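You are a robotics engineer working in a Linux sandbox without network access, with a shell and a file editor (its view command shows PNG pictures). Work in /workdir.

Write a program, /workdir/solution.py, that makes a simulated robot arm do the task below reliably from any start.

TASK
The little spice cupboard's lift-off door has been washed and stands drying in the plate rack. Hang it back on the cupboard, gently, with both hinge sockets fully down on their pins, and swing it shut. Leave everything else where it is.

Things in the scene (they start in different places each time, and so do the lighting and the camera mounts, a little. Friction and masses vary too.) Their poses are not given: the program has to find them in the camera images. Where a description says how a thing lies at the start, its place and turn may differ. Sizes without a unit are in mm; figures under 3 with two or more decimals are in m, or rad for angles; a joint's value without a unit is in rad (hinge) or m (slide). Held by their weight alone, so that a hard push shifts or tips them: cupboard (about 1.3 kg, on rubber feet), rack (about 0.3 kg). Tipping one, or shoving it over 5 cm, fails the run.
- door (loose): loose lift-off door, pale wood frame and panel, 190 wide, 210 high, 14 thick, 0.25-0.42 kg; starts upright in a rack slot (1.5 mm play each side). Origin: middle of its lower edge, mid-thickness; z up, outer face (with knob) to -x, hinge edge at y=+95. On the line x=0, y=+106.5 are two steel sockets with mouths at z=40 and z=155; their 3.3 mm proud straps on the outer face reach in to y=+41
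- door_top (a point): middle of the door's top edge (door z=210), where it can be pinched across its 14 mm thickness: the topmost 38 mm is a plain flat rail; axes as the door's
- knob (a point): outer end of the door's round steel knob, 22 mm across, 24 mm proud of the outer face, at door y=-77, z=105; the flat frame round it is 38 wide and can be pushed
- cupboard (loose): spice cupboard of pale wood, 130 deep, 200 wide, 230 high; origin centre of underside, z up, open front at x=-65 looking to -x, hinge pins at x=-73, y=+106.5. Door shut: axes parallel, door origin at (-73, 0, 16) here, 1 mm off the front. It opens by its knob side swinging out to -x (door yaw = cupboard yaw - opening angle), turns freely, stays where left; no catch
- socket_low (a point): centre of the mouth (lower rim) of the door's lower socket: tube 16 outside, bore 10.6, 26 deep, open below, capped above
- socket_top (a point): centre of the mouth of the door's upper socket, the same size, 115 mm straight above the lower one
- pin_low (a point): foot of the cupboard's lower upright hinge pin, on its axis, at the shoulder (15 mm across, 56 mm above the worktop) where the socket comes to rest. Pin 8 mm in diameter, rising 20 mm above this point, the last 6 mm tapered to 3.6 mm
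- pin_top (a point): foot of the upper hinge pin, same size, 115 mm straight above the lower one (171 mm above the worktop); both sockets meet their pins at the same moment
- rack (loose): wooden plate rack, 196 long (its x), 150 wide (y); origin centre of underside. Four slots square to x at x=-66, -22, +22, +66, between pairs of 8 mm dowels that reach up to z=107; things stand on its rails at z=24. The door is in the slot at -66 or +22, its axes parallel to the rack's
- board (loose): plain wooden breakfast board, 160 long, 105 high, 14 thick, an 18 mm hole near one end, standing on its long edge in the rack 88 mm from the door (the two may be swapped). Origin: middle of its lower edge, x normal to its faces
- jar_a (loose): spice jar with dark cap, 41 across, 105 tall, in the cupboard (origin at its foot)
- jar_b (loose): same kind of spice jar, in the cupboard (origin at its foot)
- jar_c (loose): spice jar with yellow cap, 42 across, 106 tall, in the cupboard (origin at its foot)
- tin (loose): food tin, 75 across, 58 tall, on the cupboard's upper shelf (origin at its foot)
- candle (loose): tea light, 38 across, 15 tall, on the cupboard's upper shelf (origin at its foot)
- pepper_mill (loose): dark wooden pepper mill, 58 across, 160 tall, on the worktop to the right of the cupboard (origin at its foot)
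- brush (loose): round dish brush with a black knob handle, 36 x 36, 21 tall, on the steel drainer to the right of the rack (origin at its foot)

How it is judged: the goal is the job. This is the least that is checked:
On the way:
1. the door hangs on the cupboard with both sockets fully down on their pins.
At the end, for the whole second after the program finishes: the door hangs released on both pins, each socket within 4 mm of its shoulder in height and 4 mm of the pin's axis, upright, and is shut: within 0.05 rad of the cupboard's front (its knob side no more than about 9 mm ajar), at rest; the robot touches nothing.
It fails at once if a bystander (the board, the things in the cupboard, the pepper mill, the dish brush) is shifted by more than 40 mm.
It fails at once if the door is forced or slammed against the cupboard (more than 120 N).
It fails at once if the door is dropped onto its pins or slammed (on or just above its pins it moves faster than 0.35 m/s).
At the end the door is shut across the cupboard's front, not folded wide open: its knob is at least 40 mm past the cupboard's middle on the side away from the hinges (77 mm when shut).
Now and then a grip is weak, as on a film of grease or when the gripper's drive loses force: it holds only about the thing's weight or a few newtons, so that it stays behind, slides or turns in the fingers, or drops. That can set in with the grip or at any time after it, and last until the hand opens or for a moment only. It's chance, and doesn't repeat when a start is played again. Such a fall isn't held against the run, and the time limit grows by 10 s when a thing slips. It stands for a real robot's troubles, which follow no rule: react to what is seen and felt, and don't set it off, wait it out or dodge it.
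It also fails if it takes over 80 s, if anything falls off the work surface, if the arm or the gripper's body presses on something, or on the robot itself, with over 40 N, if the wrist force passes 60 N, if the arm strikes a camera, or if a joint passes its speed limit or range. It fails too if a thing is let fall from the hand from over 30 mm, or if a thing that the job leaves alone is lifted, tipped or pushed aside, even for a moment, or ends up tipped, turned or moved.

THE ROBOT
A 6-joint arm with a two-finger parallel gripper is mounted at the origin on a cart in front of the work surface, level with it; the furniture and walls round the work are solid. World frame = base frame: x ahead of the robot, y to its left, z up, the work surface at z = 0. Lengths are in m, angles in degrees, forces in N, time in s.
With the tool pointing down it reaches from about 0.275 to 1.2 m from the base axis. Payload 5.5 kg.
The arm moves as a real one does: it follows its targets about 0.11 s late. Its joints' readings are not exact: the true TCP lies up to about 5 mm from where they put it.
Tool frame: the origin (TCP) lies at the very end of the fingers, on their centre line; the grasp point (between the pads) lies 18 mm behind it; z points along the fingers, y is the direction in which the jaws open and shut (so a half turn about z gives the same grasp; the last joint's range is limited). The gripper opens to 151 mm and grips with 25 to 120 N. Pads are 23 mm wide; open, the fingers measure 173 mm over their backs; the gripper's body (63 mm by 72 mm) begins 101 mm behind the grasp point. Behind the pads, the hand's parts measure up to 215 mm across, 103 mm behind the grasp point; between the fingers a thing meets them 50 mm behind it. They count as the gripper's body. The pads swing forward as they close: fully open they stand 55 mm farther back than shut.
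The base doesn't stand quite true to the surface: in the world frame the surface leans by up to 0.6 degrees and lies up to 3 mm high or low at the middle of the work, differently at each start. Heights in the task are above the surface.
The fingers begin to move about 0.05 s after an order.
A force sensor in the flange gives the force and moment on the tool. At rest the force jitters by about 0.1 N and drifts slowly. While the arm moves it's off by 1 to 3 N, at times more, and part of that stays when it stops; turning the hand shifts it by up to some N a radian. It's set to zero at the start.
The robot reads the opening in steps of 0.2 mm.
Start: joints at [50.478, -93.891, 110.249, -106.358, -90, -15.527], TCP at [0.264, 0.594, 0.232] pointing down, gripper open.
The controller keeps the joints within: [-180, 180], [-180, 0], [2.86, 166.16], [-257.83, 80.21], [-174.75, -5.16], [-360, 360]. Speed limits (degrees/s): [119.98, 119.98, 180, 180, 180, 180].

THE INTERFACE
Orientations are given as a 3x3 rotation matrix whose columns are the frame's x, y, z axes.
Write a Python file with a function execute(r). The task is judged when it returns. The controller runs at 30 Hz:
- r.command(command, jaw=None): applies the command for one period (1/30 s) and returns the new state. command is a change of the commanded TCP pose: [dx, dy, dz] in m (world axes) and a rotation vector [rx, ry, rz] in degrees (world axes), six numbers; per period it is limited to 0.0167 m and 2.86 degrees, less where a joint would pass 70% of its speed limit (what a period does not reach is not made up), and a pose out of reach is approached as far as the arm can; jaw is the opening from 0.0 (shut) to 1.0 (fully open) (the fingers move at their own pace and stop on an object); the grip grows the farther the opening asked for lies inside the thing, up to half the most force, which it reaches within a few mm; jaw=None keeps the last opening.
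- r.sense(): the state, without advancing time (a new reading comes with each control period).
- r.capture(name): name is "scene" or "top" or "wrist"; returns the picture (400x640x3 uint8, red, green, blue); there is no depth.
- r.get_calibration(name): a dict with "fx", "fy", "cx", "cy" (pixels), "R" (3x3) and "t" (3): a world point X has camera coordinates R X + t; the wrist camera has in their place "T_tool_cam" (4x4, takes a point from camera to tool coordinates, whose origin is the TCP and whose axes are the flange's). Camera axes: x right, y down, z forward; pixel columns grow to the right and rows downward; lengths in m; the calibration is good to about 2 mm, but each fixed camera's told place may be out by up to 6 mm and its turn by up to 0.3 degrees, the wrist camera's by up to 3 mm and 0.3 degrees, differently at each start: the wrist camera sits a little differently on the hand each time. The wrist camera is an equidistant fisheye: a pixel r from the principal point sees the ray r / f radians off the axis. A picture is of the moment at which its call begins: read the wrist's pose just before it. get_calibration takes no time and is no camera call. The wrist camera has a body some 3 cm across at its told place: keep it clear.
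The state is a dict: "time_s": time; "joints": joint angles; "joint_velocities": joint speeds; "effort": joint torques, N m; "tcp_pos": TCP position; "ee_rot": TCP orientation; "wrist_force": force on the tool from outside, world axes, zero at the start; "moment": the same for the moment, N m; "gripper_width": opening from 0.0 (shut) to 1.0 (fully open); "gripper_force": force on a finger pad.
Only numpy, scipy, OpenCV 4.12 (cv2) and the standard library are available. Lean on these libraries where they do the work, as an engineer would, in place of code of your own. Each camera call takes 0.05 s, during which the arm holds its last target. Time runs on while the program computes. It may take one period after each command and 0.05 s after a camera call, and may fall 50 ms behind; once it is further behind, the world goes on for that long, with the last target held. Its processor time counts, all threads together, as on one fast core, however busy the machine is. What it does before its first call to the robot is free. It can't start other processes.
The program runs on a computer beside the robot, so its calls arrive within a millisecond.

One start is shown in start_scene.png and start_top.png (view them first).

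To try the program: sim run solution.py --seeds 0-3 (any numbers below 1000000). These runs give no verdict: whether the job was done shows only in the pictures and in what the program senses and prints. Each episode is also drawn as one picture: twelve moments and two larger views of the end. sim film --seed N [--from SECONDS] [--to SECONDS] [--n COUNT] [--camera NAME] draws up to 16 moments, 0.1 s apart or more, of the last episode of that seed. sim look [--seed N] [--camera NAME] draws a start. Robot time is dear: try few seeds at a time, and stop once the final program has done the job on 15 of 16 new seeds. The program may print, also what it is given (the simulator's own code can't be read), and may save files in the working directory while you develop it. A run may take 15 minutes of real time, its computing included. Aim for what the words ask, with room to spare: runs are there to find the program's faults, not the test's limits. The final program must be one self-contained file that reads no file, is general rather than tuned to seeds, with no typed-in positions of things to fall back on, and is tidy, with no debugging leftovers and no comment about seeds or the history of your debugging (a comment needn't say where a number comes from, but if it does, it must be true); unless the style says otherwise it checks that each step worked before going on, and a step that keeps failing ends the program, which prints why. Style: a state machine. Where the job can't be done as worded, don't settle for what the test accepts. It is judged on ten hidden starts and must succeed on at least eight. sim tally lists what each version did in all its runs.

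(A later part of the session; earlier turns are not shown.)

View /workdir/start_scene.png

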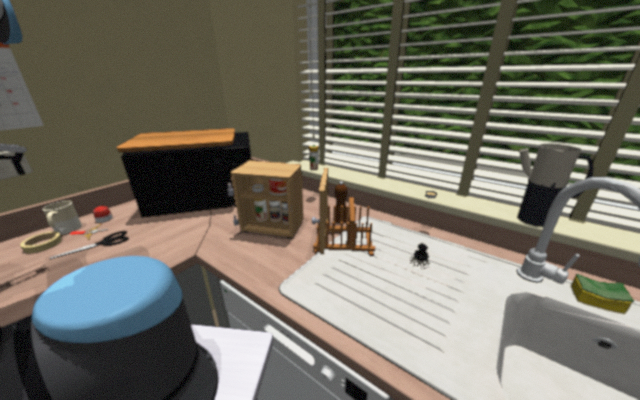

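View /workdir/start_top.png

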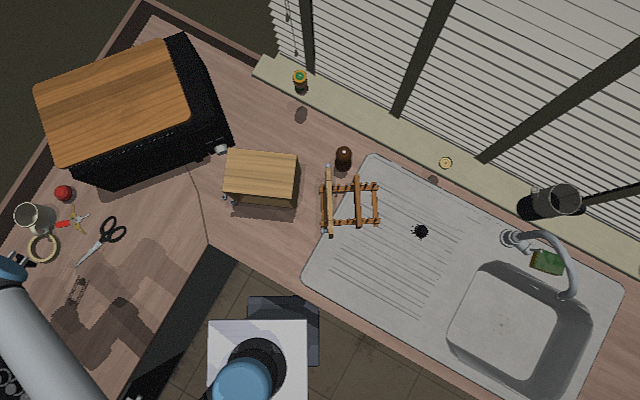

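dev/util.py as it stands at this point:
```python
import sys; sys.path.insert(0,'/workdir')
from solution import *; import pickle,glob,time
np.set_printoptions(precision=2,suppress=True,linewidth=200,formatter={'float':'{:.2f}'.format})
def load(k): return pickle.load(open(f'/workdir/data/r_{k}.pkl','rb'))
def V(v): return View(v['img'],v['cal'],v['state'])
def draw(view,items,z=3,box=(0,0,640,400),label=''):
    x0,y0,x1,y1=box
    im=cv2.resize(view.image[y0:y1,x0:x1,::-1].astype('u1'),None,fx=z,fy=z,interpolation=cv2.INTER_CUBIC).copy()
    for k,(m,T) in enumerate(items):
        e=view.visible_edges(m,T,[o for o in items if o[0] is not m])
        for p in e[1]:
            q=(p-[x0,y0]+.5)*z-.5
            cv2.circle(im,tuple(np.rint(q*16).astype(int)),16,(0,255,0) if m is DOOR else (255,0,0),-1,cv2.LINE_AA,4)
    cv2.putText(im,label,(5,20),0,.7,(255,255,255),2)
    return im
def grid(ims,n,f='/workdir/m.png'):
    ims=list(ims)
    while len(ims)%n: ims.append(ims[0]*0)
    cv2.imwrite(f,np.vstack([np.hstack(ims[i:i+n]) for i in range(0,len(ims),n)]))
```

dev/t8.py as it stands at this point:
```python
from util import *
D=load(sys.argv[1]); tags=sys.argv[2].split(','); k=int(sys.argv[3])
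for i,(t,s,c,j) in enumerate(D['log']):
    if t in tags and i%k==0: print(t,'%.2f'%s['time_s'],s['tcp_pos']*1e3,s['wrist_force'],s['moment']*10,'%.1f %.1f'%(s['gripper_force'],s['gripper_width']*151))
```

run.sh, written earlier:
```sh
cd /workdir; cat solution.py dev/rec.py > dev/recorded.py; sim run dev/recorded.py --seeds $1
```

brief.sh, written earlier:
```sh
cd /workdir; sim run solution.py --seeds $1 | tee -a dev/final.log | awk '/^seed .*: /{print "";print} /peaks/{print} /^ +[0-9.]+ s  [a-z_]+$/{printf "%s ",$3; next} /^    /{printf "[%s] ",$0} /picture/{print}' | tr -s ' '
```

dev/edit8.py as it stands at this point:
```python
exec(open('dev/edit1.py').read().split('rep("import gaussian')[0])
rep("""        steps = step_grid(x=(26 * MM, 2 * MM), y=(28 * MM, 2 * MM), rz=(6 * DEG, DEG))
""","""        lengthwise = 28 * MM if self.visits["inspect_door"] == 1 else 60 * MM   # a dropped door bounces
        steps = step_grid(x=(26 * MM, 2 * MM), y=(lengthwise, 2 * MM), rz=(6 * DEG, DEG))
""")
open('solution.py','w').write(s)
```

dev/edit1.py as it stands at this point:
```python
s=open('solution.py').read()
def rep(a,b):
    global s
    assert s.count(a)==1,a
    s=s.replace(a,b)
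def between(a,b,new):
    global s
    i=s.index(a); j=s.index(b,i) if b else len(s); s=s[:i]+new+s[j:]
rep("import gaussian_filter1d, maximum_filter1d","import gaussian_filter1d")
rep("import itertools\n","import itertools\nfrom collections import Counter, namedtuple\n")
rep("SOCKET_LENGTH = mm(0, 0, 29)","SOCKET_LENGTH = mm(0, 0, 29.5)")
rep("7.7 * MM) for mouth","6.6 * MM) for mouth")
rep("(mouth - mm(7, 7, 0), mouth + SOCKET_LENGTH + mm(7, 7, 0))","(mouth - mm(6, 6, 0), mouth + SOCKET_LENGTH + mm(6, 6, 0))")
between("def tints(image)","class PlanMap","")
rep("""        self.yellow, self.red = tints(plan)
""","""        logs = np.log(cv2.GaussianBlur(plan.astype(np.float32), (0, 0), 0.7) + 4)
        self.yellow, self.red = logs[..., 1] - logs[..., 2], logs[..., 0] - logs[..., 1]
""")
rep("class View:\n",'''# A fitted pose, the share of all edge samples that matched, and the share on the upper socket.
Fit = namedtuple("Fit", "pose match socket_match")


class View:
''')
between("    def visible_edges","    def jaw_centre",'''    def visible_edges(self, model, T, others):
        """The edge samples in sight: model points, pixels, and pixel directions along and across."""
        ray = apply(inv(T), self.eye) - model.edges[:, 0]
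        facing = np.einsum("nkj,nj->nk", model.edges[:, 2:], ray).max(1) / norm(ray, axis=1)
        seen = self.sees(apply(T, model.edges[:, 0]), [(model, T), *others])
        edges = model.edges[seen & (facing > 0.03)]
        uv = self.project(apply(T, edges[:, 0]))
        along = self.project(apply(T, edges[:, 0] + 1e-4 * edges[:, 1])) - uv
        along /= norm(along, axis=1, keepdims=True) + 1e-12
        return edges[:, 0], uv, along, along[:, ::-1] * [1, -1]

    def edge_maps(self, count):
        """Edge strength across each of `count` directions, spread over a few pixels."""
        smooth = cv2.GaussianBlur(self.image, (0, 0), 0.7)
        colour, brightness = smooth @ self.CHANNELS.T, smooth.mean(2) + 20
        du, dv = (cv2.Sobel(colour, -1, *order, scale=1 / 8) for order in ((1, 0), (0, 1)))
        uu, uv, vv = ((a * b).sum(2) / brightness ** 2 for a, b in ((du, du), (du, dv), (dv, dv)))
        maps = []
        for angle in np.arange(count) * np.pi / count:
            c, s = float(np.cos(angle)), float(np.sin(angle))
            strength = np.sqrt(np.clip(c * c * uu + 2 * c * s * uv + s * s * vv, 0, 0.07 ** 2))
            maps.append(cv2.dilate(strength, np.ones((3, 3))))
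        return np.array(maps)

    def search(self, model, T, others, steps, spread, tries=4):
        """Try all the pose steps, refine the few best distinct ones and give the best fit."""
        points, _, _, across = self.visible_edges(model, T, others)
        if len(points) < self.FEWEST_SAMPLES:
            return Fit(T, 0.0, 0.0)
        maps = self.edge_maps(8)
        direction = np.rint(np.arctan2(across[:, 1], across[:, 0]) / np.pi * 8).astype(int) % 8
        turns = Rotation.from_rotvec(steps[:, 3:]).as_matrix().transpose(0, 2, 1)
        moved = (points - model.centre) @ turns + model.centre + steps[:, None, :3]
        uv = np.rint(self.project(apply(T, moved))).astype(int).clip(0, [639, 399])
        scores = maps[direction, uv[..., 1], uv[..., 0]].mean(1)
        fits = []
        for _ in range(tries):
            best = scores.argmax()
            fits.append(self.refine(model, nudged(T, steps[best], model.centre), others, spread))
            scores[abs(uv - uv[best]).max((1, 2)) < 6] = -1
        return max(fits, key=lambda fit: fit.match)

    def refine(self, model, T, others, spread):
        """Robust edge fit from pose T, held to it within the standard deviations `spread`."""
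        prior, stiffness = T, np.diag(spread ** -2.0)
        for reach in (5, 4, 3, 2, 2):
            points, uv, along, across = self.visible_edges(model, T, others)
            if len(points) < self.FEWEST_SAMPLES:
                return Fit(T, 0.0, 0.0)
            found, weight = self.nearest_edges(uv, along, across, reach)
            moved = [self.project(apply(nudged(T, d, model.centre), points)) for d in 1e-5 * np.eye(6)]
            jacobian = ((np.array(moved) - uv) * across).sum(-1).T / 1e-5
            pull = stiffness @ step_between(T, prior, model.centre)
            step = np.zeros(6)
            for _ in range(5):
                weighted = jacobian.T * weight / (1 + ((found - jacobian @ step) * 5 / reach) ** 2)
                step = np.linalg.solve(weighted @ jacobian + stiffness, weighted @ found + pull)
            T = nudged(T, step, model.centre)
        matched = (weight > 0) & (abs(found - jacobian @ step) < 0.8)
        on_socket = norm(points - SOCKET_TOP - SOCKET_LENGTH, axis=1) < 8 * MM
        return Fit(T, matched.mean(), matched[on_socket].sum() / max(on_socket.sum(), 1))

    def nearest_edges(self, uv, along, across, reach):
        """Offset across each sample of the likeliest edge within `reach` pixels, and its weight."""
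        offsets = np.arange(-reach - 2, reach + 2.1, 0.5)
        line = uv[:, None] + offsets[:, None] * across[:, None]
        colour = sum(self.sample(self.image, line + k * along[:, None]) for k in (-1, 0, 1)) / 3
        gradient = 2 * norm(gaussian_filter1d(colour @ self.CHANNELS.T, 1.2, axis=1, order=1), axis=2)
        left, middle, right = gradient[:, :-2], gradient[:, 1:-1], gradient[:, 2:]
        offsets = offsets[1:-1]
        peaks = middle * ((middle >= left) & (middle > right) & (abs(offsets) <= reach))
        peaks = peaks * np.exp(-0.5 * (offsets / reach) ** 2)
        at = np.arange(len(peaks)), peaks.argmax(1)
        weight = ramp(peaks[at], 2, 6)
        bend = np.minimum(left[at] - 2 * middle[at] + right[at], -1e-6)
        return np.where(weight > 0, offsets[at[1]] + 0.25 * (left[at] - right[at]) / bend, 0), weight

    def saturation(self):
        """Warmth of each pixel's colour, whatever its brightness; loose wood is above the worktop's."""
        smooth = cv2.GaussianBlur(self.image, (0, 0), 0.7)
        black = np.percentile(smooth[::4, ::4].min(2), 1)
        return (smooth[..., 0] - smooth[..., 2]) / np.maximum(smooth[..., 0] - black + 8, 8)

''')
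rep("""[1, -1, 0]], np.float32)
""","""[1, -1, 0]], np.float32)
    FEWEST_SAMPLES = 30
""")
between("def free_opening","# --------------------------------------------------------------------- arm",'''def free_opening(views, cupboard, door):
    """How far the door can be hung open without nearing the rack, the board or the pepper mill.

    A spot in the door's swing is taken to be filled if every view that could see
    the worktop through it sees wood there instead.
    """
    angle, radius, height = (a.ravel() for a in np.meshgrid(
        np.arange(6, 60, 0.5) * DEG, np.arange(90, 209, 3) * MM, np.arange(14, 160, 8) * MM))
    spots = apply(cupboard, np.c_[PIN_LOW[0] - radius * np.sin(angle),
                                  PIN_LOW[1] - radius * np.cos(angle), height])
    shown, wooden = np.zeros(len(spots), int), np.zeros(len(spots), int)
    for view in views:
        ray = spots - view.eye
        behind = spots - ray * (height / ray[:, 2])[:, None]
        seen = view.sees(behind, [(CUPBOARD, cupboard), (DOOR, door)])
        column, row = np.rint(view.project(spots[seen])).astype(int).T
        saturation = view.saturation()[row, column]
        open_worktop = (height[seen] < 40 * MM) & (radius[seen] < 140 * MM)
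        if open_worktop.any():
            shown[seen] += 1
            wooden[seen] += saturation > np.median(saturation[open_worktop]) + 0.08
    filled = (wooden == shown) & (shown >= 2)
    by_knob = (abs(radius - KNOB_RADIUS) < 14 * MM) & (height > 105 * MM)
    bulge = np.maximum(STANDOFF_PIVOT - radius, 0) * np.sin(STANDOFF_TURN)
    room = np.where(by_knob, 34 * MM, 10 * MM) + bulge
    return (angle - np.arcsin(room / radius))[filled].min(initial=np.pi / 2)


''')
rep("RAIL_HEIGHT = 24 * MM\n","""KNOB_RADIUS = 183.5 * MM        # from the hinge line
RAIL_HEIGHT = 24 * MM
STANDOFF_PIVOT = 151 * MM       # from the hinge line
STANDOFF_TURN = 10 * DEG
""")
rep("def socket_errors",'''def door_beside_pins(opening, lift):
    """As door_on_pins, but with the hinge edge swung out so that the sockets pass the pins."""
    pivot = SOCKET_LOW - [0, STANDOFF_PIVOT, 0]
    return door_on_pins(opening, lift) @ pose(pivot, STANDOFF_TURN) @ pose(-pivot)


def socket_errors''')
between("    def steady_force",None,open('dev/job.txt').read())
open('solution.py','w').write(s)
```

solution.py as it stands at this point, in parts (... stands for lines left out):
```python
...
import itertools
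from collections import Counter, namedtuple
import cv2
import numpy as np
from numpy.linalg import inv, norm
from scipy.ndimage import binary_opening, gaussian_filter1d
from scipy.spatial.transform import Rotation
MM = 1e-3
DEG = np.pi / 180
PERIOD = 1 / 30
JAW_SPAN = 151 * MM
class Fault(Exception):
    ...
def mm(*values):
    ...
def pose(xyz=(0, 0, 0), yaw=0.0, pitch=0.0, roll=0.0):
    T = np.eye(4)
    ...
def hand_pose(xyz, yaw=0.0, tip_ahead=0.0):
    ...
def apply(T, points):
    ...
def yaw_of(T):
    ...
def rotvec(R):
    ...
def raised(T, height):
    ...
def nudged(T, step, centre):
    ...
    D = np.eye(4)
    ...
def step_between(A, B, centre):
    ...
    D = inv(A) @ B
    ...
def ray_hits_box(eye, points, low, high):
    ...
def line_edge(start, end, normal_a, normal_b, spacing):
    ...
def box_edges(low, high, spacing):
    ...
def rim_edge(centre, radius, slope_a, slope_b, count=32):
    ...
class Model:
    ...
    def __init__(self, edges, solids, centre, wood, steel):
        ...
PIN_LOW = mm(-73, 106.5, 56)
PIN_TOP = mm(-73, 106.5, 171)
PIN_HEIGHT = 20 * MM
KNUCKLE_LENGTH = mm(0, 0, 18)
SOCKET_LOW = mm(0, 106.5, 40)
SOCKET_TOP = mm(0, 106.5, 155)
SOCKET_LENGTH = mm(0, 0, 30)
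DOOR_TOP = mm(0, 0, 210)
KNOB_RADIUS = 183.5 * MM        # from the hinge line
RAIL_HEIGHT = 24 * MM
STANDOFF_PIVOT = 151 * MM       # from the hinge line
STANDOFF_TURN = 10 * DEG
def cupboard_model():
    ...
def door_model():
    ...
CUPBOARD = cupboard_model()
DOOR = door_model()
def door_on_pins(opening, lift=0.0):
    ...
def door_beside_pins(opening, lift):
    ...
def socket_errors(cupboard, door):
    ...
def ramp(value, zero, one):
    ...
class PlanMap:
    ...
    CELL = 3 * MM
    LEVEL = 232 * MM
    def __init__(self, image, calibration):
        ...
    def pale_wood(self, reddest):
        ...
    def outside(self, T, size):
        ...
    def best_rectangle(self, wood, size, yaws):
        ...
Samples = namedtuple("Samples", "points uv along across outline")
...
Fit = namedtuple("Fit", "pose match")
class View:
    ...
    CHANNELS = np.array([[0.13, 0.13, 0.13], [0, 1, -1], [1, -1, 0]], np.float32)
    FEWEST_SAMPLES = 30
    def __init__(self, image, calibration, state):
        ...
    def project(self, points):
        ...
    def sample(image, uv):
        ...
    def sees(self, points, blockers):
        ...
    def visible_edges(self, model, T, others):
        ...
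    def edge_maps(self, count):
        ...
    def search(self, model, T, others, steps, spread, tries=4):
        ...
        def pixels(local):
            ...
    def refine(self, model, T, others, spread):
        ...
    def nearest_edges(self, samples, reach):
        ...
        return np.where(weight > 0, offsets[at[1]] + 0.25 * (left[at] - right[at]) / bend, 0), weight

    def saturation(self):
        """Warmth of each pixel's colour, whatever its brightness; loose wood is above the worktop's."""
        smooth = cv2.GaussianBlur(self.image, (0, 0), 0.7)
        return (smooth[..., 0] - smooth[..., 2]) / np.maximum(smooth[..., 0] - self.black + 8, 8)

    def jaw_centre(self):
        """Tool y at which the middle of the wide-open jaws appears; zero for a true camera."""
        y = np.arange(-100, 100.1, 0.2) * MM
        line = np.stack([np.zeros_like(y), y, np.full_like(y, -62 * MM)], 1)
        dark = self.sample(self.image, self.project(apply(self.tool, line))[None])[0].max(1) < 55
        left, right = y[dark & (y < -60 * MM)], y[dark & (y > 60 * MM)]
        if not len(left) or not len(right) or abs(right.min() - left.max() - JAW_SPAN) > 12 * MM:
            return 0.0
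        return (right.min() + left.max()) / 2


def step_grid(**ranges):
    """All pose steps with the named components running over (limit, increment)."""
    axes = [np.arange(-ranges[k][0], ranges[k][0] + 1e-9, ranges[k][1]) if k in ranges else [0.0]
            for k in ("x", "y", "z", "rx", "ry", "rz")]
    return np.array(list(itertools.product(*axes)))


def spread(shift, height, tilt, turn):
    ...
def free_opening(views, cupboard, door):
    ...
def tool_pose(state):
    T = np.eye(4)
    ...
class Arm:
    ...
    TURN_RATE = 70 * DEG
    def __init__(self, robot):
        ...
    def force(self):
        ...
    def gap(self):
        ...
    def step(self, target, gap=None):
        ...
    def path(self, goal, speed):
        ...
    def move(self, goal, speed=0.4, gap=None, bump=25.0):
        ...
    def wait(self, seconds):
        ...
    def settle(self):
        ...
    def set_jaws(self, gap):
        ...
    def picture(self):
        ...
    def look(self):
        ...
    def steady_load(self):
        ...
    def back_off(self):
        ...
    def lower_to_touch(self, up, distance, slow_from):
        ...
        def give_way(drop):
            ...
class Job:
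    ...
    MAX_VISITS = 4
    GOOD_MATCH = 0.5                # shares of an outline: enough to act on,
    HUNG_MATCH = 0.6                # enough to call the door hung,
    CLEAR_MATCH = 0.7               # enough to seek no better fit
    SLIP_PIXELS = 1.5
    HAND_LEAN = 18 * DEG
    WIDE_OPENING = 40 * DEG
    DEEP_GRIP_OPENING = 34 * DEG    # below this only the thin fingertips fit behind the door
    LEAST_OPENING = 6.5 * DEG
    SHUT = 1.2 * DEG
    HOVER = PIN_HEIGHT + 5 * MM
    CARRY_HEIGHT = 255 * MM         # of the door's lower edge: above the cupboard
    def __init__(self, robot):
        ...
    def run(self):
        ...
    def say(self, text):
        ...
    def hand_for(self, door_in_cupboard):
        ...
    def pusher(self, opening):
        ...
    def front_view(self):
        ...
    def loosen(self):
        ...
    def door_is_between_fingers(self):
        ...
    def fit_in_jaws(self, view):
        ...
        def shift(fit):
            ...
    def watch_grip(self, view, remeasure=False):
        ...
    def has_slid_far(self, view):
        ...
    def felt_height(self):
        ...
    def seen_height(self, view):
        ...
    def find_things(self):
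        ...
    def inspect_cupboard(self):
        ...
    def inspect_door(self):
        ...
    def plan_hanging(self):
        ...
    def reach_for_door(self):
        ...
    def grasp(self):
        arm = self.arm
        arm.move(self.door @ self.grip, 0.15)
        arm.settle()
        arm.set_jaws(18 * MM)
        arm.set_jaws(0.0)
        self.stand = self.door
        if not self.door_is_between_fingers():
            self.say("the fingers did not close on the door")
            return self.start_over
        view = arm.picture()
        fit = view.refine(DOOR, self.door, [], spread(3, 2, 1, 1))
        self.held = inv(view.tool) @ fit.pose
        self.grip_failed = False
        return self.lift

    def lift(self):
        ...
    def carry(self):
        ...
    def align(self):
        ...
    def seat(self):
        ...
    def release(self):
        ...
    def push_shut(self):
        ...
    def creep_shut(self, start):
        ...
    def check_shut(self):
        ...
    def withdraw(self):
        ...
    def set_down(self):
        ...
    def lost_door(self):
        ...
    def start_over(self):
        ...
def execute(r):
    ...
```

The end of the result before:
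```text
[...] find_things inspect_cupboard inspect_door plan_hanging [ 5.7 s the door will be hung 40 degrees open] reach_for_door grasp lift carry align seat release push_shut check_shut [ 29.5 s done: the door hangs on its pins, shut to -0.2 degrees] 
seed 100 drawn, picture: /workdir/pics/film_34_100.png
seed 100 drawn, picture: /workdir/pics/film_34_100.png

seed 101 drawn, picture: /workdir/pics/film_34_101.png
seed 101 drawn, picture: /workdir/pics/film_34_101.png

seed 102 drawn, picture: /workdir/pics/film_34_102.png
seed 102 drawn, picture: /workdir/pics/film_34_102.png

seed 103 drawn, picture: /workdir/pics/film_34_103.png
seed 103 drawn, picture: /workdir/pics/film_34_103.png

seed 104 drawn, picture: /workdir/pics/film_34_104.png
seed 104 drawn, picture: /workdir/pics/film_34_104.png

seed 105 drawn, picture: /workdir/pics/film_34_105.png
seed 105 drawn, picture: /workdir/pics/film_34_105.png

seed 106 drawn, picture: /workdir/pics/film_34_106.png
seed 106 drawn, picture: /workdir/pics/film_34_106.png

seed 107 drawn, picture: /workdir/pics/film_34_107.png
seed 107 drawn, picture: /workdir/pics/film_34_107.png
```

```bash
cd /workdir; sim film --seed 106 --from 9.0 --to 15 --n 12 --camera wrist; sed -i 's/cat solution.py/cat dev\/debug.py/' dev/run.sh; bash dev/run.sh 106
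```

```text
picture: /workdir/pics/part_1_106.png
seed 106: ran (28.87 s, 4.31 s of it while the program computed)
  peaks (forces smoothed over 0.04 s; joint_speed as a share of its limit): {'wrist_N': 8.94, 'joint_speed': 0.42}
  printed:
      0.0 s  find_things
      0.4 s  inspect_cupboard
       cup 0.96 [5.37 9.73 2.60 0.43 -0.27 -1.27]
      4.8 s  inspect_door
       door ((0.88),) [-2.83 2.99 -2.05 0.23 0.14 -0.07]
      5.9 s  plan_hanging
       free 90.0
      5.9 s  the door will be hung 40 degrees open
      5.9 s  reach_for_door
       door ((0.86),) [-0.80 0.60 0.04 0.16 0.03 -0.05]
      8.0 s  grasp
       held ((0.50),) [-1.37 -0.21 -0.22 -0.02 0.33 0.31]
      9.4 s  lift
       grip 0.86 [-3.15 0.13 0.10 -0.05 -1.01 -0.56] 5.77
      9.8 s  the door has slipped in the fingers
      9.8 s  set_down
       stood ((0.86),) [-3.80 -0.33 -0.09 -0.04 -0.43 -0.26]
     13.3 s  grasp
       held ((0.49),) [-0.75 0.11 0.11 -0.00 0.27 0.46]
     14.2 s  lift
       grip 0.91 [-3.29 0.06 -0.11 0.04 -1.01 -0.29] 7.05
     14.6 s  the door has slipped in the fingers
     14.6 s  set_down
       stood ((0.92),) [-1.63 -0.23 -0.03 -0.00 0.22 0.04]
     18.0 s  grasp
       held ((0.48),) [-0.73 0.07 0.11 0.01 0.36 0.61]
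     18.9 s  lift
       grip 0.92 [-3.33 0.09 -0.01 0.01 -1.10 -0.36] 6.96
     19.3 s  the door has slipped in the fingers
     19.3 s  set_down
       stood ((0.92),) [-1.18 -0.15 -0.08 0.02 0.30 0.12]
     22.6 s  grasp
       held ((0.44),) [-0.95 0.04 0.05 -0.01 0.37 0.44]
     23.5 s  lift
       grip 0.88 [-3.21 0.08 0.05 -0.02 -1.16 -0.26] 7.12
     23.9 s  the door has slipped in the fingers
     23.9 s  set_down
       stood ((0.86),) [-3.32 -0.21 0.02 -0.00 -0.38 -0.00]
    stopped: step grasp keeps failing
    data 046947
seed 106 drawn, picture: /workdir/pics/film_35_106.png
1 run
```

```bash
cd /workdir; cat > dev/t26.py <<'E'
from util import *
D=load('046947'); vs=D['views']
v=View(vs[1]['img'],D['cal']['wrist'],vs[1]['state']); print('jaw centre',v.jaw_centre(), v.black)
y = np.arange(-100, 100.1, 2) * MM
line = np.stack([np.zeros_like(y), y, np.full_like(y, -62 * MM)], 1); uv=v.project(apply(v.tool, line))
print(v.sample(v.image, uv[None])[0].max(1).astype(int))
im=vs[1]['img'][...,::-1].copy()
for p in uv: cv2.circle(im,tuple(np.rint(p).astype(int)),0,(0,255,0))
ims=[cv2.resize(im[150:330,160:480],(960,540),interpolation=cv2.INTER_CUBIC)]
w=V(vs[6]); ims.append(cv2.resize(draw(w,[(DOOR,w.tool@inv(vs[6]['grip']))],z=2,box=(80,0,560,270)),(960,540)))
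grid(ims,2)
for f in glob.glob('/workdir/data/r_[0-9]*'):
    D=pickle.load(open(f,'rb')); x=D['views'][1]; v=View(x['img'],D['cal']['wrist'],x['state']); print(f[-10:],round(v.jaw_centre()*1e3,2),v.black)
E
python3 dev/t26.py; python3 dev/t8.py 046947 grasp,lift 2 | sed -n 12,28p
```

View /workdir/m.png

```text
jaw centre 0.006600000000001521 18.0
[ 43  44  43  42  42  44  43  46  45  46  47  48  50  49  60 153 156 156 159 159 158 160 157 158 162 162 163 161 161 161 159 158 157 155 154 156 157 157 159 160 155 159 161 163 162 165 165 165 165
 165 164 164 163 161 162 161 161 160 162 161 161 162 161 159 155 158 158 157 159 163 162 161 165 162 162 160 159 160 159 158 158 158 158 156 156 154 154 122  60  59  58  56  55  54  54  54  53  53
  52  53 120]
737939.pkl 2.0 13.0
200676.pkl 1.3 16.0
324384.pkl 2.0 12.0
464396.pkl 0.0 19.0
292592.pkl 0.8 12.0
261429.pkl 1.4 14.0
665856.pkl 0.0 12.0
046947.pkl 6.6 18.0
980626.pkl 2.0 14.0
936939.pkl 0.5 14.0
693741.pkl 3.1 15.0
grasp 8.82 [385.24 -406.96 188.96] [4.17 -3.95 -0.79] [-5.03 -8.85 0.60] 0.0 32.1
grasp 8.88 [385.29 -407.01 188.96] [4.16 -3.98 -0.83] [-4.99 -8.88 0.65] 0.0 32.1
grasp 8.95 [385.30 -407.03 188.97] [4.19 -4.03 -0.81] [-5.02 -8.98 0.65] 0.0 25.7
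grasp 9.02 [385.31 -407.06 189.00] [4.04 -4.02 -0.64] [-5.13 -8.86 0.61] 0.0 18.1
grasp 9.08 [385.31 -407.05 188.99] [4.25 -4.08 -0.78] [-4.93 -9.05 0.60] 0.0 17.9
grasp 9.15 [385.31 -407.04 188.98] [4.02 -3.83 -0.74] [-4.86 -8.88 0.56] 0.0 17.9
grasp 9.22 [385.31 -407.04 188.98] [4.20 -3.82 -0.83] [-5.01 -8.84 0.59] 0.0 17.9
grasp 9.28 [385.30 -407.25 189.13] [1.12 -6.77 12.40] [-16.61 16.52 1.66] 47.9 12.6
grasp 9.35 [385.43 -407.44 189.37] [4.29 -4.28 4.54] [-5.08 -4.37 1.44] 60.6 11.9
grasp 9.42 [385.45 -407.41 189.38] [4.17 -4.51 4.14] [-5.90 -4.55 1.56] 60.5 11.9
lift 9.53 [385.44 -407.39 189.44] [4.59 -4.75 1.20] [-8.37 -8.50 1.69] 60.0 11.9
lift 9.60 [385.22 -406.97 190.32] [4.15 -4.32 -5.32] [-10.17 -11.08 1.03] 59.4 11.9
lift 9.67 [385.09 -406.77 193.80] [4.23 -4.38 -5.59] [-10.49 -10.26 1.20] 59.4 11.9
lift 9.73 [385.18 -406.90 198.72] [4.04 -3.67 -3.33] [-8.40 -10.26 0.92] 59.5 11.9
lift 9.80 [385.34 -407.10 202.30] [4.53 -3.66 -2.68] [-7.37 -10.65 0.77] 59.6 11.9
grasp 13.46 [385.37 -406.94 189.41] [4.37 -3.84 -0.74] [-5.36 -8.74 0.52] 0.0 23.9
grasp 13.53 [385.62 -406.33 189.31] [4.37 -4.46 -0.56] [-6.04 -8.36 0.83] 0.0 23.9
```

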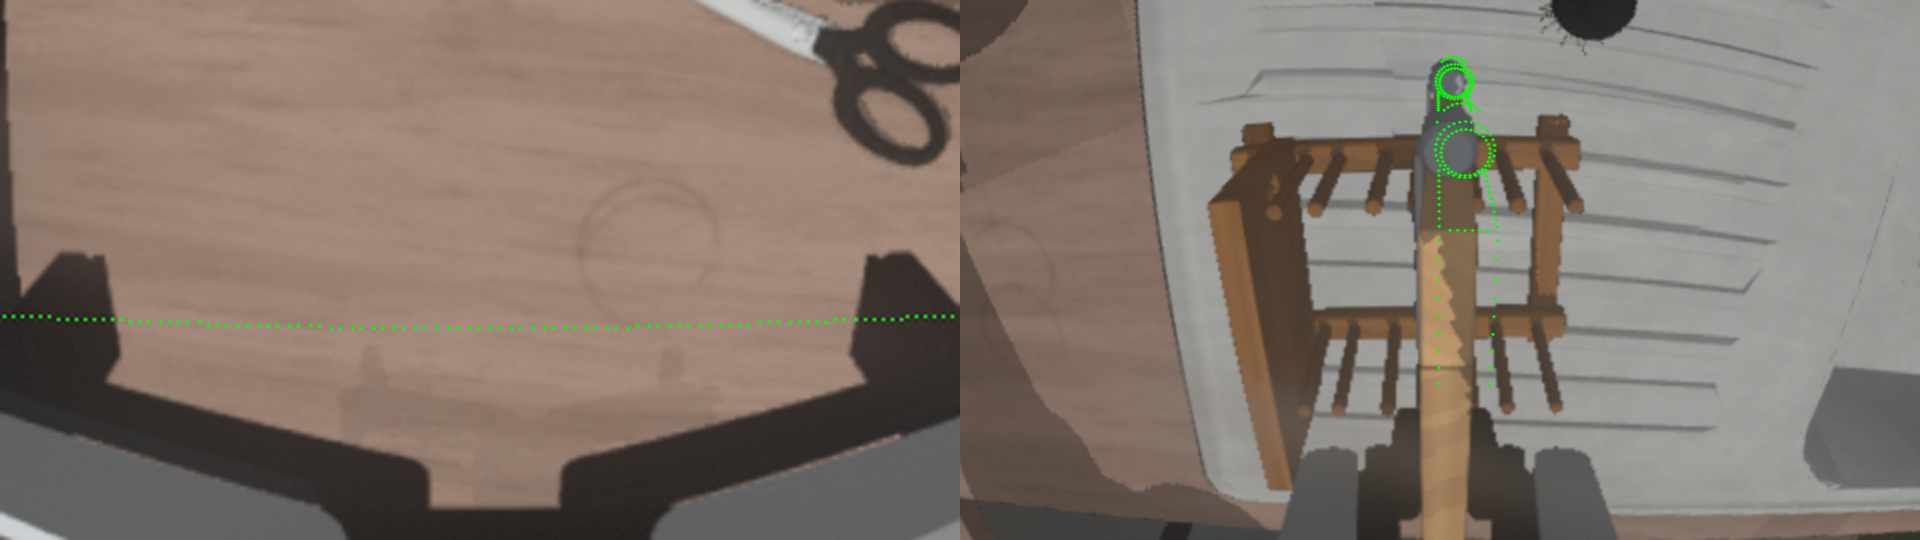

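```bash
cd /workdir; cp dev/debug.py solution.py; cat > dev/edit11.py <<'E'
exec(open('dev/edit1.py').read().split('rep("import gaussian')[0])
between("    def jaw_centre","def step_grid",'''    def jaw_centre(self):
        """Tool y at which the middle of the wide-open jaws appears; zero for a true camera."""
        y = np.arange(-90, 90.1, 0.1) * MM
        line = np.stack([np.zeros_like(y), y, np.full_like(y, -62 * MM)], 1)
        red = self.sample(self.image, self.project(apply(self.tool, line))[None])[0, :, 0]
        rise = gaussian_filter1d(np.log(red + 20), 5, order=1)
        centre, half_gap = (a.ravel() for a in np.mgrid[-6:6:0.1, 68:76:0.1] * MM)
        dark_to_light = np.interp(centre - half_gap, y, rise)
        light_to_dark = -np.interp(centre + half_gap, y, rise)
        return centre[(dark_to_light.clip(0) * light_to_dark.clip(0)).argmax()]


''')
rep("""        fit = view.refine(DOOR, self.door, [], spread(3, 2, 1, 1))
""","""        steps = step_grid(x=(6 * MM, 0.5 * MM), y=(2 * MM, MM), ry=(2 * DEG, 0.5 * DEG))
        fit = view.search(DOOR, self.door, [(CUPBOARD, self.cupboard)], steps, spread(3, 2, 1, 1))
""")
open('solution.py','w').write(s)
E
python3 dev/edit11.py; cp solution.py dev/debug.py; grep -v '#DBG' dev/debug.py > solution.py
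cat > dev/t27.py <<'E'
from util import *
U=spread(1,1,1,1)
for f in sorted(glob.glob('/workdir/data/r_*')):
    D=pickle.load(open(f,'rb')); vs=D['views']; x=vs[1]; v=View(x['img'],D['cal']['wrist'],x['state']); c=v.jaw_centre(); print(f[-10:],round(c*1e3,2),end=' ')
    g=[n for n,x in enumerate(vs) if x['tag']=='grasp']
    if g and 'lift' in [x['tag'] for x in vs]:
        x=vs[[n for n,x in enumerate(vs) if x['tag']=='lift'][0]-1]; cal=dict(D['cal']['wrist']); cal['T_tool_cam']=pose((0,-c,0))@cal['T_tool_cam']; w=View(x['img'],cal,x['state'])
        E=w.tool@inv(x['grip']); f=w.search(DOOR,E,[],step_grid(x=(6 * MM, 0.5 * MM), y=(2 * MM, MM), ry=(2 * DEG, 0.5 * DEG)),spread(3,2,1,1)); print(round(f.match,2),step_between(E,f.pose,DOOR.centre)/U,end='')
    print()
E
python3 dev/t27.py; for s in $(seq 60 83); do sim look --seed $s --camera wrist; done > dev/wl.txt; cat > dev/t28.py <<'E'
from util import *
D=load('046947'); ims=[]
for l in open('/workdir/dev/wl.txt'):
    im=cv2.imread(l.split()[-1]); v=View(im[...,::-1],D['cal']['wrist'],D['views'][1]['state']); c=v.jaw_centre()
    for s in(-1,1): cv2.circle(im,tuple(np.rint(v.project(apply(v.tool,np.array([0,c+s*.0715,-.062])))).astype(int)),2,(0,255,0))
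    ims.append(im[215:295,160:480]); print(round(c*1e3,1),end=' ')
grid(ims,4)
E
python3 dev/t28.py
```

View /workdir/m.png

```text
046947.pkl 1.5 0.87 [0.42 -0.31 -0.09 -0.15 -0.67 -0.17]
200676.pkl 1.3 0.91 [-0.26 -0.05 0.07 0.01 0.15 -0.12]
261429.pkl 1.3 0.89 [0.16 0.04 0.58 -0.03 0.04 0.14]
292592.pkl 0.8 
324384.pkl 1.9 0.86 [-0.12 -0.02 0.70 -0.24 0.07 -0.13]
464396.pkl -0.8 0.85 [0.35 -0.44 1.37 -0.45 0.09 0.16]
665856.pkl 0.1 0.82 [0.11 0.36 0.69 0.09 0.30 0.01]
693741.pkl 2.7 
737939.pkl 2.0 0.81 [-0.08 -0.04 0.17 -0.12 0.15 -0.24]
936939.pkl 0.3 
980626.pkl 2.1 0.87 [-0.12 -0.53 1.84 -0.48 -0.00 0.06]
200676.pkl 1.3 0.9 [-0.23 -0.04 0.15 0.00 0.16 -0.11]
261429.pkl 1.3 0.9 [0.16 0.01 0.49 -0.05 0.05 0.14]
324384.pkl 2.0 0.85 [-0.18 -0.01 0.71 -0.24 0.07 -0.11]
665856.pkl 0.1 0.8 [0.37 -0.23 0.00 -0.04 0.11 0.14]
737939.pkl 2.0 0.81 [-0.00 -0.04 0.11 -0.11 0.16 -0.20]
3.1 0.1 0.8 -0.2 0.1 0.0 -1.2 3.0 1.3 1.8 -1.4 1.4 1.9 0.3 1.9 0.1 -0.1 0.4 3.3 0.6 -1.1 2.7 0.6 0.5
```

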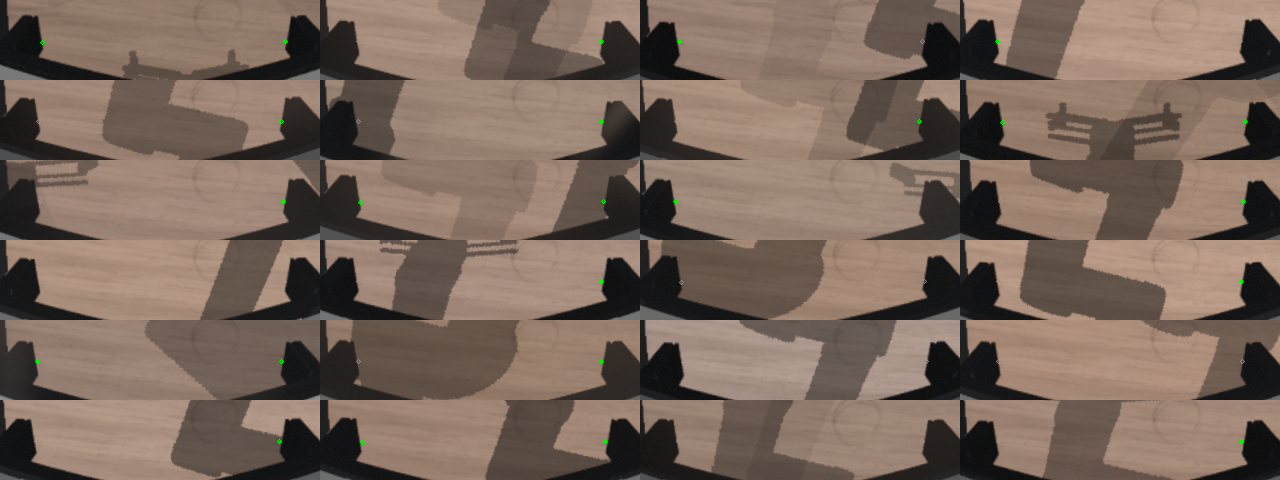

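```bash
cd /workdir; sed -i 's| /picture/{print}||; s|/^seed .\*: /|/^seed [0-9]+: /|' dev/brief.sh; bash dev/brief.sh 106,200-207
```

```text

seed 106: ran (31.65 s, 1.85 s of it while the program computed)
 peaks (forces smoothed over 0.04 s; joint_speed as a share of its limit): {'wrist_N': 7.05, 'joint_speed': 0.42}
find_things inspect_cupboard inspect_door plan_hanging [ 5.9 s the door will be hung 40 degrees open] reach_for_door grasp lift carry align seat release push_shut check_shut [ 30.2 s done: the door hangs on its pins, shut to -0.1 degrees] 
seed 200: ran (36.08 s, 2.57 s of it while the program computed)
 peaks (forces smoothed over 0.04 s; joint_speed as a share of its limit): {'wrist_N': 7.27, 'joint_speed': 0.41}
find_things inspect_cupboard inspect_door plan_hanging [ 5.4 s the door will be hung 40 degrees open] reach_for_door grasp lift [ 9.3 s the door has slipped in the fingers] set_down grasp lift carry align seat release push_shut check_shut [ 34.7 s done: the door hangs on its pins, shut to -0.2 degrees] 
seed 201: ran (31.26 s, 2.06 s of it while the program computed)
 peaks (forces smoothed over 0.04 s; joint_speed as a share of its limit): {'wrist_N': 7.87, 'joint_speed': 0.46}
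find_things inspect_cupboard inspect_door plan_hanging [ 5.7 s the door will be hung 40 degrees open] reach_for_door grasp lift carry align seat release push_shut check_shut [ 29.8 s done: the door hangs on its pins, shut to -0.1 degrees] 
seed 202: ran (31.69 s, 2.16 s of it while the program computed)
 peaks (forces smoothed over 0.04 s; joint_speed as a share of its limit): {'wrist_N': 6.69, 'joint_speed': 0.45}
find_things inspect_cupboard inspect_door plan_hanging [ 6.2 s the door will be hung 40 degrees open] reach_for_door grasp lift carry align seat release push_shut check_shut [ 30.3 s done: the door hangs on its pins, shut to -0.3 degrees] 
seed 203: ran (30.87 s, 2.17 s of it while the program computed)
 peaks (forces smoothed over 0.04 s; joint_speed as a share of its limit): {'wrist_N': 7.1, 'joint_speed': 0.52}
find_things inspect_cupboard inspect_door plan_hanging [ 5.7 s the door will be hung 40 degrees open] reach_for_door grasp lift carry align seat release push_shut check_shut [ 29.4 s done: the door hangs on its pins, shut to -0.1 degrees] 
seed 204: ran (30.93 s, 1.87 s of it while the program computed)
 peaks (forces smoothed over 0.04 s; joint_speed as a share of its limit): {'wrist_N': 6.9, 'joint_speed': 0.47}
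find_things inspect_cupboard inspect_door plan_hanging [ 5.8 s the door will be hung 40 degrees open] reach_for_door grasp lift carry align seat release push_shut check_shut [ 29.5 s done: the door hangs on its pins, shut to -0.0 degrees] 
seed 205: ran (30.22 s, 1.62 s of it while the program computed)
 peaks (forces smoothed over 0.04 s; joint_speed as a share of its limit): {'wrist_N': 7.27, 'joint_speed': 0.39}
find_things inspect_cupboard inspect_door plan_hanging [ 5.5 s the door will be hung 40 degrees open] reach_for_door grasp lift carry align seat release push_shut check_shut [ 28.8 s done: the door hangs on its pins, shut to -0.2 degrees] 
seed 206: ran (30.48 s, 2.15 s of it while the program computed)
 peaks (forces smoothed over 0.04 s; joint_speed as a share of its limit): {'wrist_N': 6.61, 'joint_speed': 0.4}
find_things inspect_cupboard inspect_door plan_hanging [ 5.6 s the door will be hung 40 degrees open] reach_for_door grasp lift carry align seat release push_shut check_shut [ 29.1 s done: the door hangs on its pins, shut to -0.1 degrees] 
seed 207: ran (31.19 s, 2.09 s of it while the program computed)
 peaks (forces smoothed over 0.04 s; joint_speed as a share of its limit): {'wrist_N': 7.44, 'joint_speed': 0.44}
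find_things inspect_cupboard inspect_door plan_hanging [ 5.7 s the door will be hung 40 degrees open] reach_for_door grasp lift carry align seat release push_shut check_shut [ 29.8 s done: the door hangs on its pins, shut to -0.3 degrees]
```

```bash
cd /workdir; for s in 200 201; do sim film --seed $s --from 0 --to 40 --n 2 --camera top; done; ls -t pics | head -14; python3 -c "
import cv2,glob,os
f=sorted(glob.glob('pics/part_*'),key=os.path.getmtime)[-1]; print(cv2.imread(f).shape); os.system(f'cp {f} m.png')"
```

View /workdir/m.png

```text
picture: /workdir/pics/part_2_200.png
picture: /workdir/pics/part_3_201.png
part_3_201.png
part_2_200.png
film_44_207.png
film_44_206.png
film_44_205.png
film_44_204.png
film_44_203.png
film_44_202.png
film_44_201.png
film_44_200.png
film_44_106.png
look_81.png
look_80.png
look_79.png
(450, 1200, 3)
```

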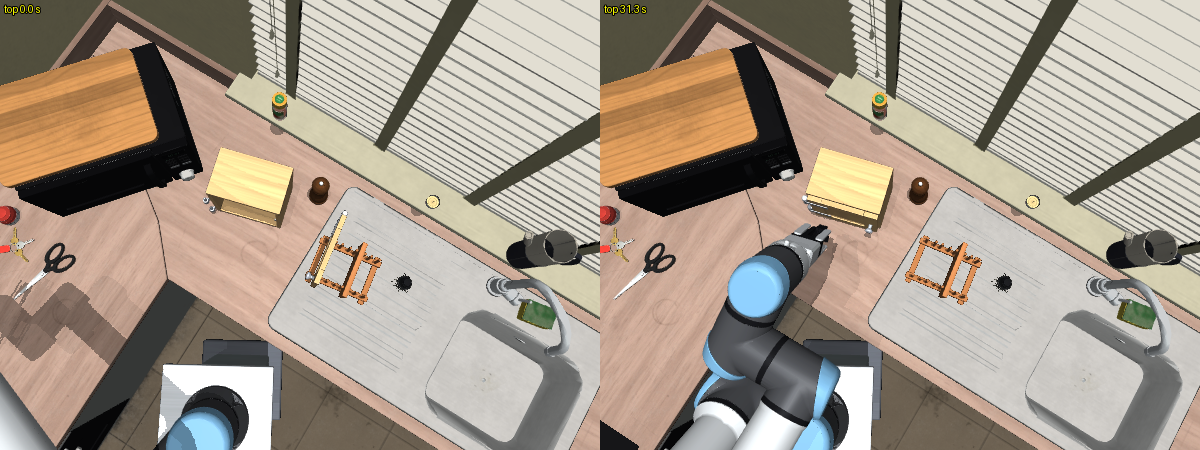

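```bash
cd /workdir; bash dev/brief.sh 208-215; echo; for s in $(seq 200 215); do sim film --seed $s --from 0 --to 90 --n 2 --camera top; done > dev/pl.txt; cat > dev/diff.py <<'E'
import cv2,numpy as np
o=[]
for l in open('/workdir/dev/pl.txt'):
    im=cv2.imread(l.split()[-1]); a,b=im[110:340,170:450],im[110:340,770:1050]
    d=np.clip(cv2.absdiff(a,b).astype(int)*3,0,255).astype('u1'); t=np.hstack([b,d]).copy(); cv2.putText(t,l[-8:-5],(4,18),0,.6,(0,255,255),2); o.append(cv2.resize(t,None,fx=.88,fy=.88,interpolation=cv2.INTER_AREA))
while len(o)%4:o.append(o[0]*0)
cv2.imwrite('/workdir/m.png',np.vstack([np.hstack(o[i:i+4]) for i in range(0,len(o),4)]))
E
python3 dev/diff.py
```

View /workdir/m.png

```text

seed 208: ran (31.05 s, 1.98 s of it while the program computed)
 peaks (forces smoothed over 0.04 s; joint_speed as a share of its limit): {'wrist_N': 7.21, 'joint_speed': 0.46}
find_things inspect_cupboard inspect_door plan_hanging [ 5.9 s the door will be hung 40 degrees open] reach_for_door grasp lift carry align seat release push_shut check_shut [ 29.6 s done: the door hangs on its pins, shut to -0.1 degrees] 
seed 209: ran (31.45 s, 2.18 s of it while the program computed)
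 peaks (forces smoothed over 0.04 s; joint_speed as a share of its limit): {'wrist_N': 6.67, 'joint_speed': 0.46}
find_things inspect_cupboard inspect_door plan_hanging [ 5.8 s the door will be hung 40 degrees open] reach_for_door grasp lift carry align seat release push_shut check_shut [ 30.0 s done: the door hangs on its pins, shut to -0.1 degrees] 
seed 210: ran (29.21 s, 1.97 s of it while the program computed)
 peaks (forces smoothed over 0.04 s; joint_speed as a share of its limit): {'wrist_N': 8.04, 'joint_speed': 0.47}
find_things inspect_cupboard inspect_door plan_hanging [ 6.0 s the door will be hung 9 degrees open] reach_for_door grasp lift carry align seat release push_shut check_shut [ 27.8 s done: the door hangs on its pins, shut to -0.1 degrees] 
seed 211: ran (35.24 s, 2.52 s of it while the program computed)
 peaks (forces smoothed over 0.04 s; joint_speed as a share of its limit): {'wrist_N': 7.33, 'joint_speed': 0.46}
find_things inspect_cupboard inspect_door plan_hanging [ 5.7 s the door will be hung 40 degrees open] reach_for_door grasp lift [ 9.5 s the door has slipped in the fingers] set_down grasp lift carry align seat release push_shut check_shut [ 33.8 s done: the door hangs on its pins, shut to -0.0 degrees] 
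seed 212: ran (31.04 s, 2.08 s of it while the program computed)
 peaks (forces smoothed over 0.04 s; joint_speed as a share of its limit): {'wrist_N': 6.91, 'joint_speed': 0.51}
find_things inspect_cupboard inspect_door plan_hanging [ 5.7 s the door will be hung 40 degrees open] reach_for_door grasp lift carry align seat release push_shut check_shut [ 29.6 s done: the door hangs on its pins, shut to -0.1 degrees] 
seed 213: ran (30.44 s, 1.77 s of it while the program computed)
 peaks (forces smoothed over 0.04 s; joint_speed as a share of its limit): {'wrist_N': 7.8, 'joint_speed': 0.43}
find_things inspect_cupboard inspect_door plan_hanging [ 5.4 s the door will be hung 40 degrees open] reach_for_door grasp lift carry align seat release push_shut check_shut [ 29.0 s done: the door hangs on its pins, shut to -0.2 degrees] 
seed 214: ran (30.94 s, 1.88 s of it while the program computed)
 peaks (forces smoothed over 0.04 s; joint_speed as a share of its limit): {'wrist_N': 7.81, 'joint_speed': 0.6}
find_things inspect_cupboard inspect_door plan_hanging [ 5.6 s the door will be hung 40 degrees open] reach_for_door grasp lift carry align seat release push_shut check_shut [ 29.5 s done: the door hangs on its pins, shut to -0.1 degrees] 
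seed 215: ran (31.51 s, 2.21 s of it while the program computed)
 peaks (forces smoothed over 0.04 s; joint_speed as a share of its limit): {'wrist_N': 6.83, 'joint_speed': 0.59}
find_things inspect_cupboard inspect_door plan_hanging [ 6.0 s the door will be hung 40 degrees open] reach_for_door grasp lift carry align seat release push_shut check_shut [ 30.1 s done: the door hangs on its pins, shut to -0.2 degrees]
```

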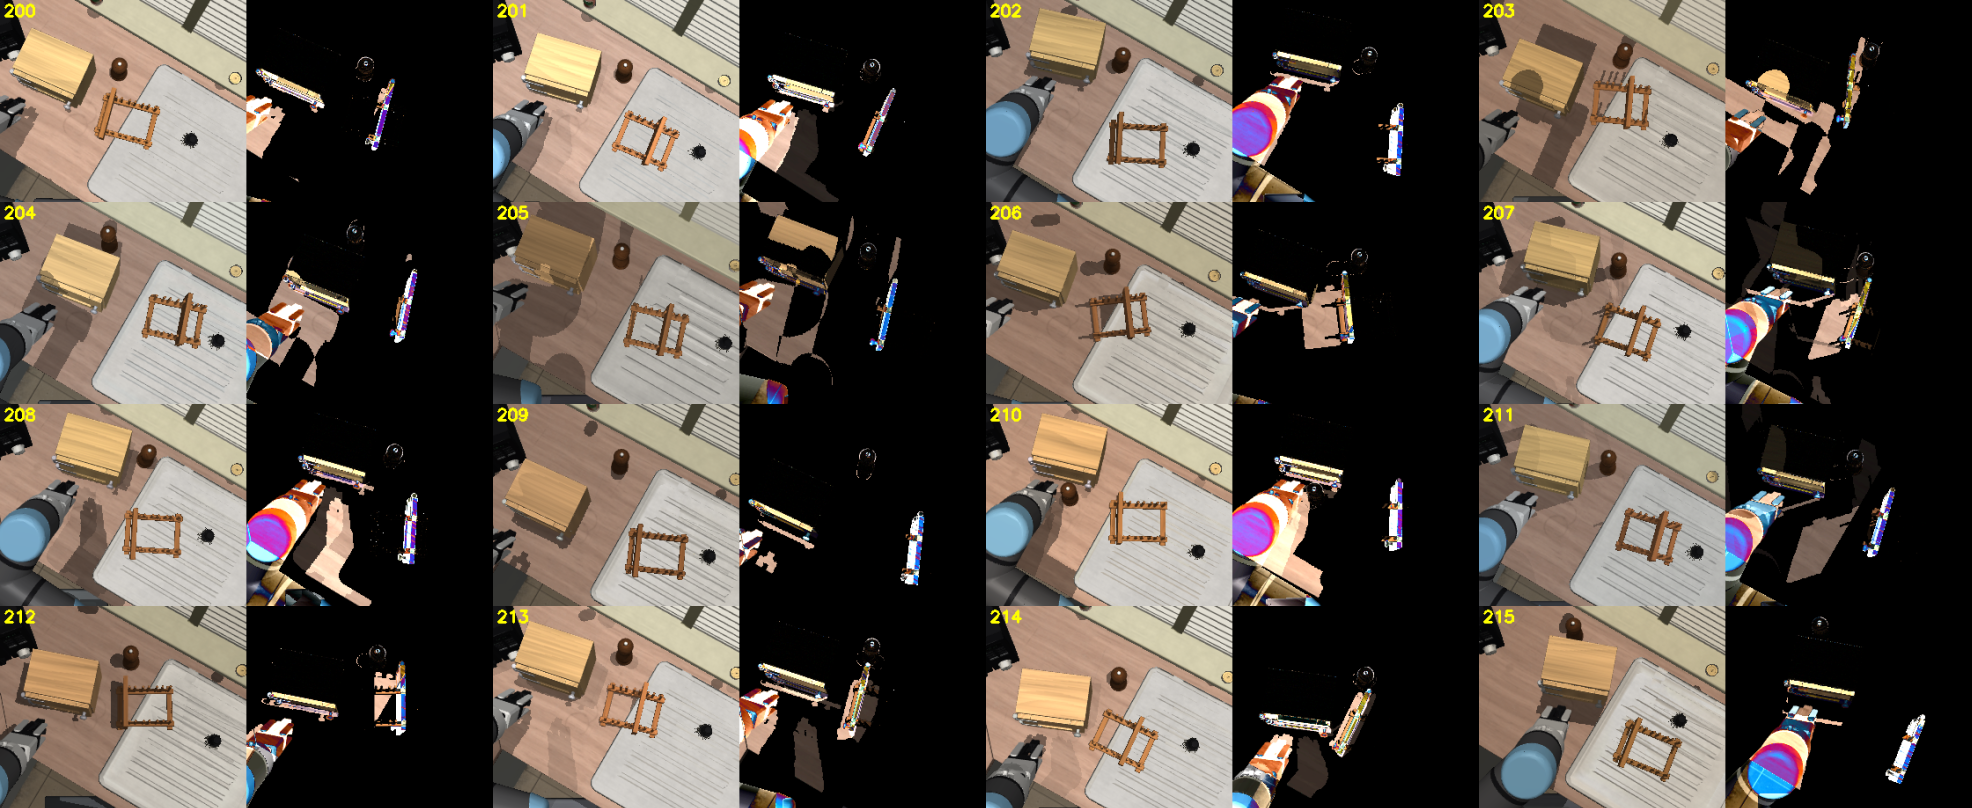

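```bash
cd /workdir; for s in 209 210 213; do f=$(sim film --seed $s --from 2 --to 90 --n 2 --camera top | cut -d' ' -f2); g=$(sim film --seed $s --from 0 --to 2 --n 2 --camera top| cut -d' ' -f2); echo "p $g"; echo "p $f"; done > dev/pl.txt; sed -i 's/o\[i:i+4\]/o[i:i+2]/; s/len(o),4/len(o),2/; s/len(o)%4/len(o)%2/' dev/diff.py; python3 dev/diff.py; bash dev/brief.sh 9; echo; sim tally; grep -nE "DBG|seed|pickle|open\(" solution.py; python3 -m pyflakes solution.py 2>&1 | head; wc -l solution.py; sed -n 1,175p solution.py | grep -n '#'
```

View /workdir/m.png

```text

seed 9: ran (7.97 s, 1.88 s of it while the program computed)
 peaks (forces smoothed over 0.04 s; joint_speed as a share of its limit): {'wrist_N': 3.09, 'joint_speed': 0.52}
find_things inspect_cupboard inspect_door plan_hanging [ stopped: the rack, the board or the pepper mill stands so close before the cupboard that the door cannot be hung without pushing it; nothing has been touched] 
version 1, dev/p0.py: 1 runs, on seeds 0; peak wrist force 0 N, highest fall 0 mm, largest shift of a thing to be left alone 2 mm
version 2, dev/p1.py: 3 runs, on seeds 0-2; peak wrist force 3 N, highest fall 0 mm, largest shift of a thing to be left alone 3 mm
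version 3, dev/recorded.py: 2 runs, on seeds 0-1; peak wrist force 7 N, highest fall 1 mm, largest shift of a thing to be left alone 3 mm
version 4, dev/probe_run.py: 4 runs, on seeds 9,32,42,51; peak wrist force 3 N, highest fall 0 mm, largest shift of a thing to be left alone 3 mm
version 5, dev/recorded.py: 4 runs, on seeds 2-4,51; peak wrist force 9 N, highest fall 12 mm, largest shift of a thing to be left alone 3 mm
version 6, dev/recorded.py: 4 runs, on seeds 2-5; peak wrist force 8 N, highest fall 0 mm, largest shift of a thing to be left alone 3 mm
version 7, dev/injected.py: 4 runs, on seeds 2-5; peak wrist force 8 N, highest fall 40 mm, largest shift of a thing to be left alone 3 mm
version 8, dev/injected.py: 2 runs, on seeds 2,4; peak wrist force 8 N, highest fall 6 mm, largest shift of a thing to be left alone 3 mm
version 9, dev/injected.py: 2 runs, on seeds 4,51; peak wrist force 9 N, highest fall 0 mm, largest shift of a thing to be left alone 3 mm
version 10, solution.py: 8 runs, on seeds 100-107; peak wrist force 9 N, highest fall 0 mm, largest shift of a thing to be left alone 9 mm
version 11, dev/recorded.py: 1 runs, on seeds 106; peak wrist force 9 N, highest fall 0 mm, largest shift of a thing to be left alone 10 mm
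version 12, solution.py as it stands: 18 runs, on seeds 9,106,200-215; peak wrist force 8 N, highest fall 0 mm, largest shift of a thing to be left alone 3 mm
923 solution.py
27:# ---------------------------------------------------------------- geometry
82:# ------------------------------------------------------------------ models
83:# An edge sample is four vectors: point, tangent, and the normals of its two faces.
84:# Small parts are sized as they appear in the pictures, a few tenths of a millimetre under size.
131:KNOB_RADIUS = 183.5 * MM        # from the hinge line
133:STANDOFF_PIVOT = 151 * MM       # from the hinge line
140:    edges = edges[edges[:, 0, 2] > 3 * MM]      # the underside's edges are lost in shadow
```

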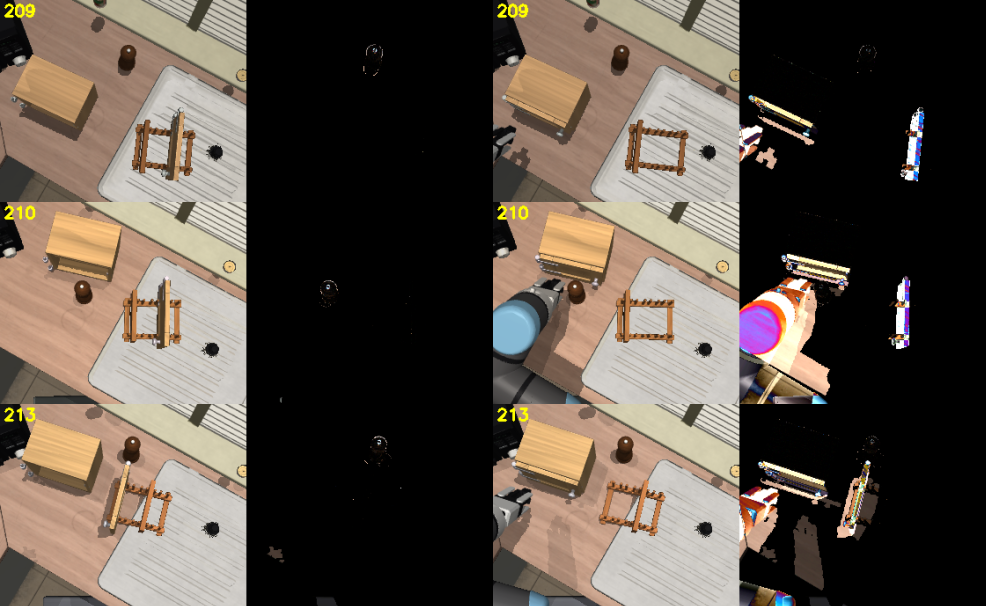

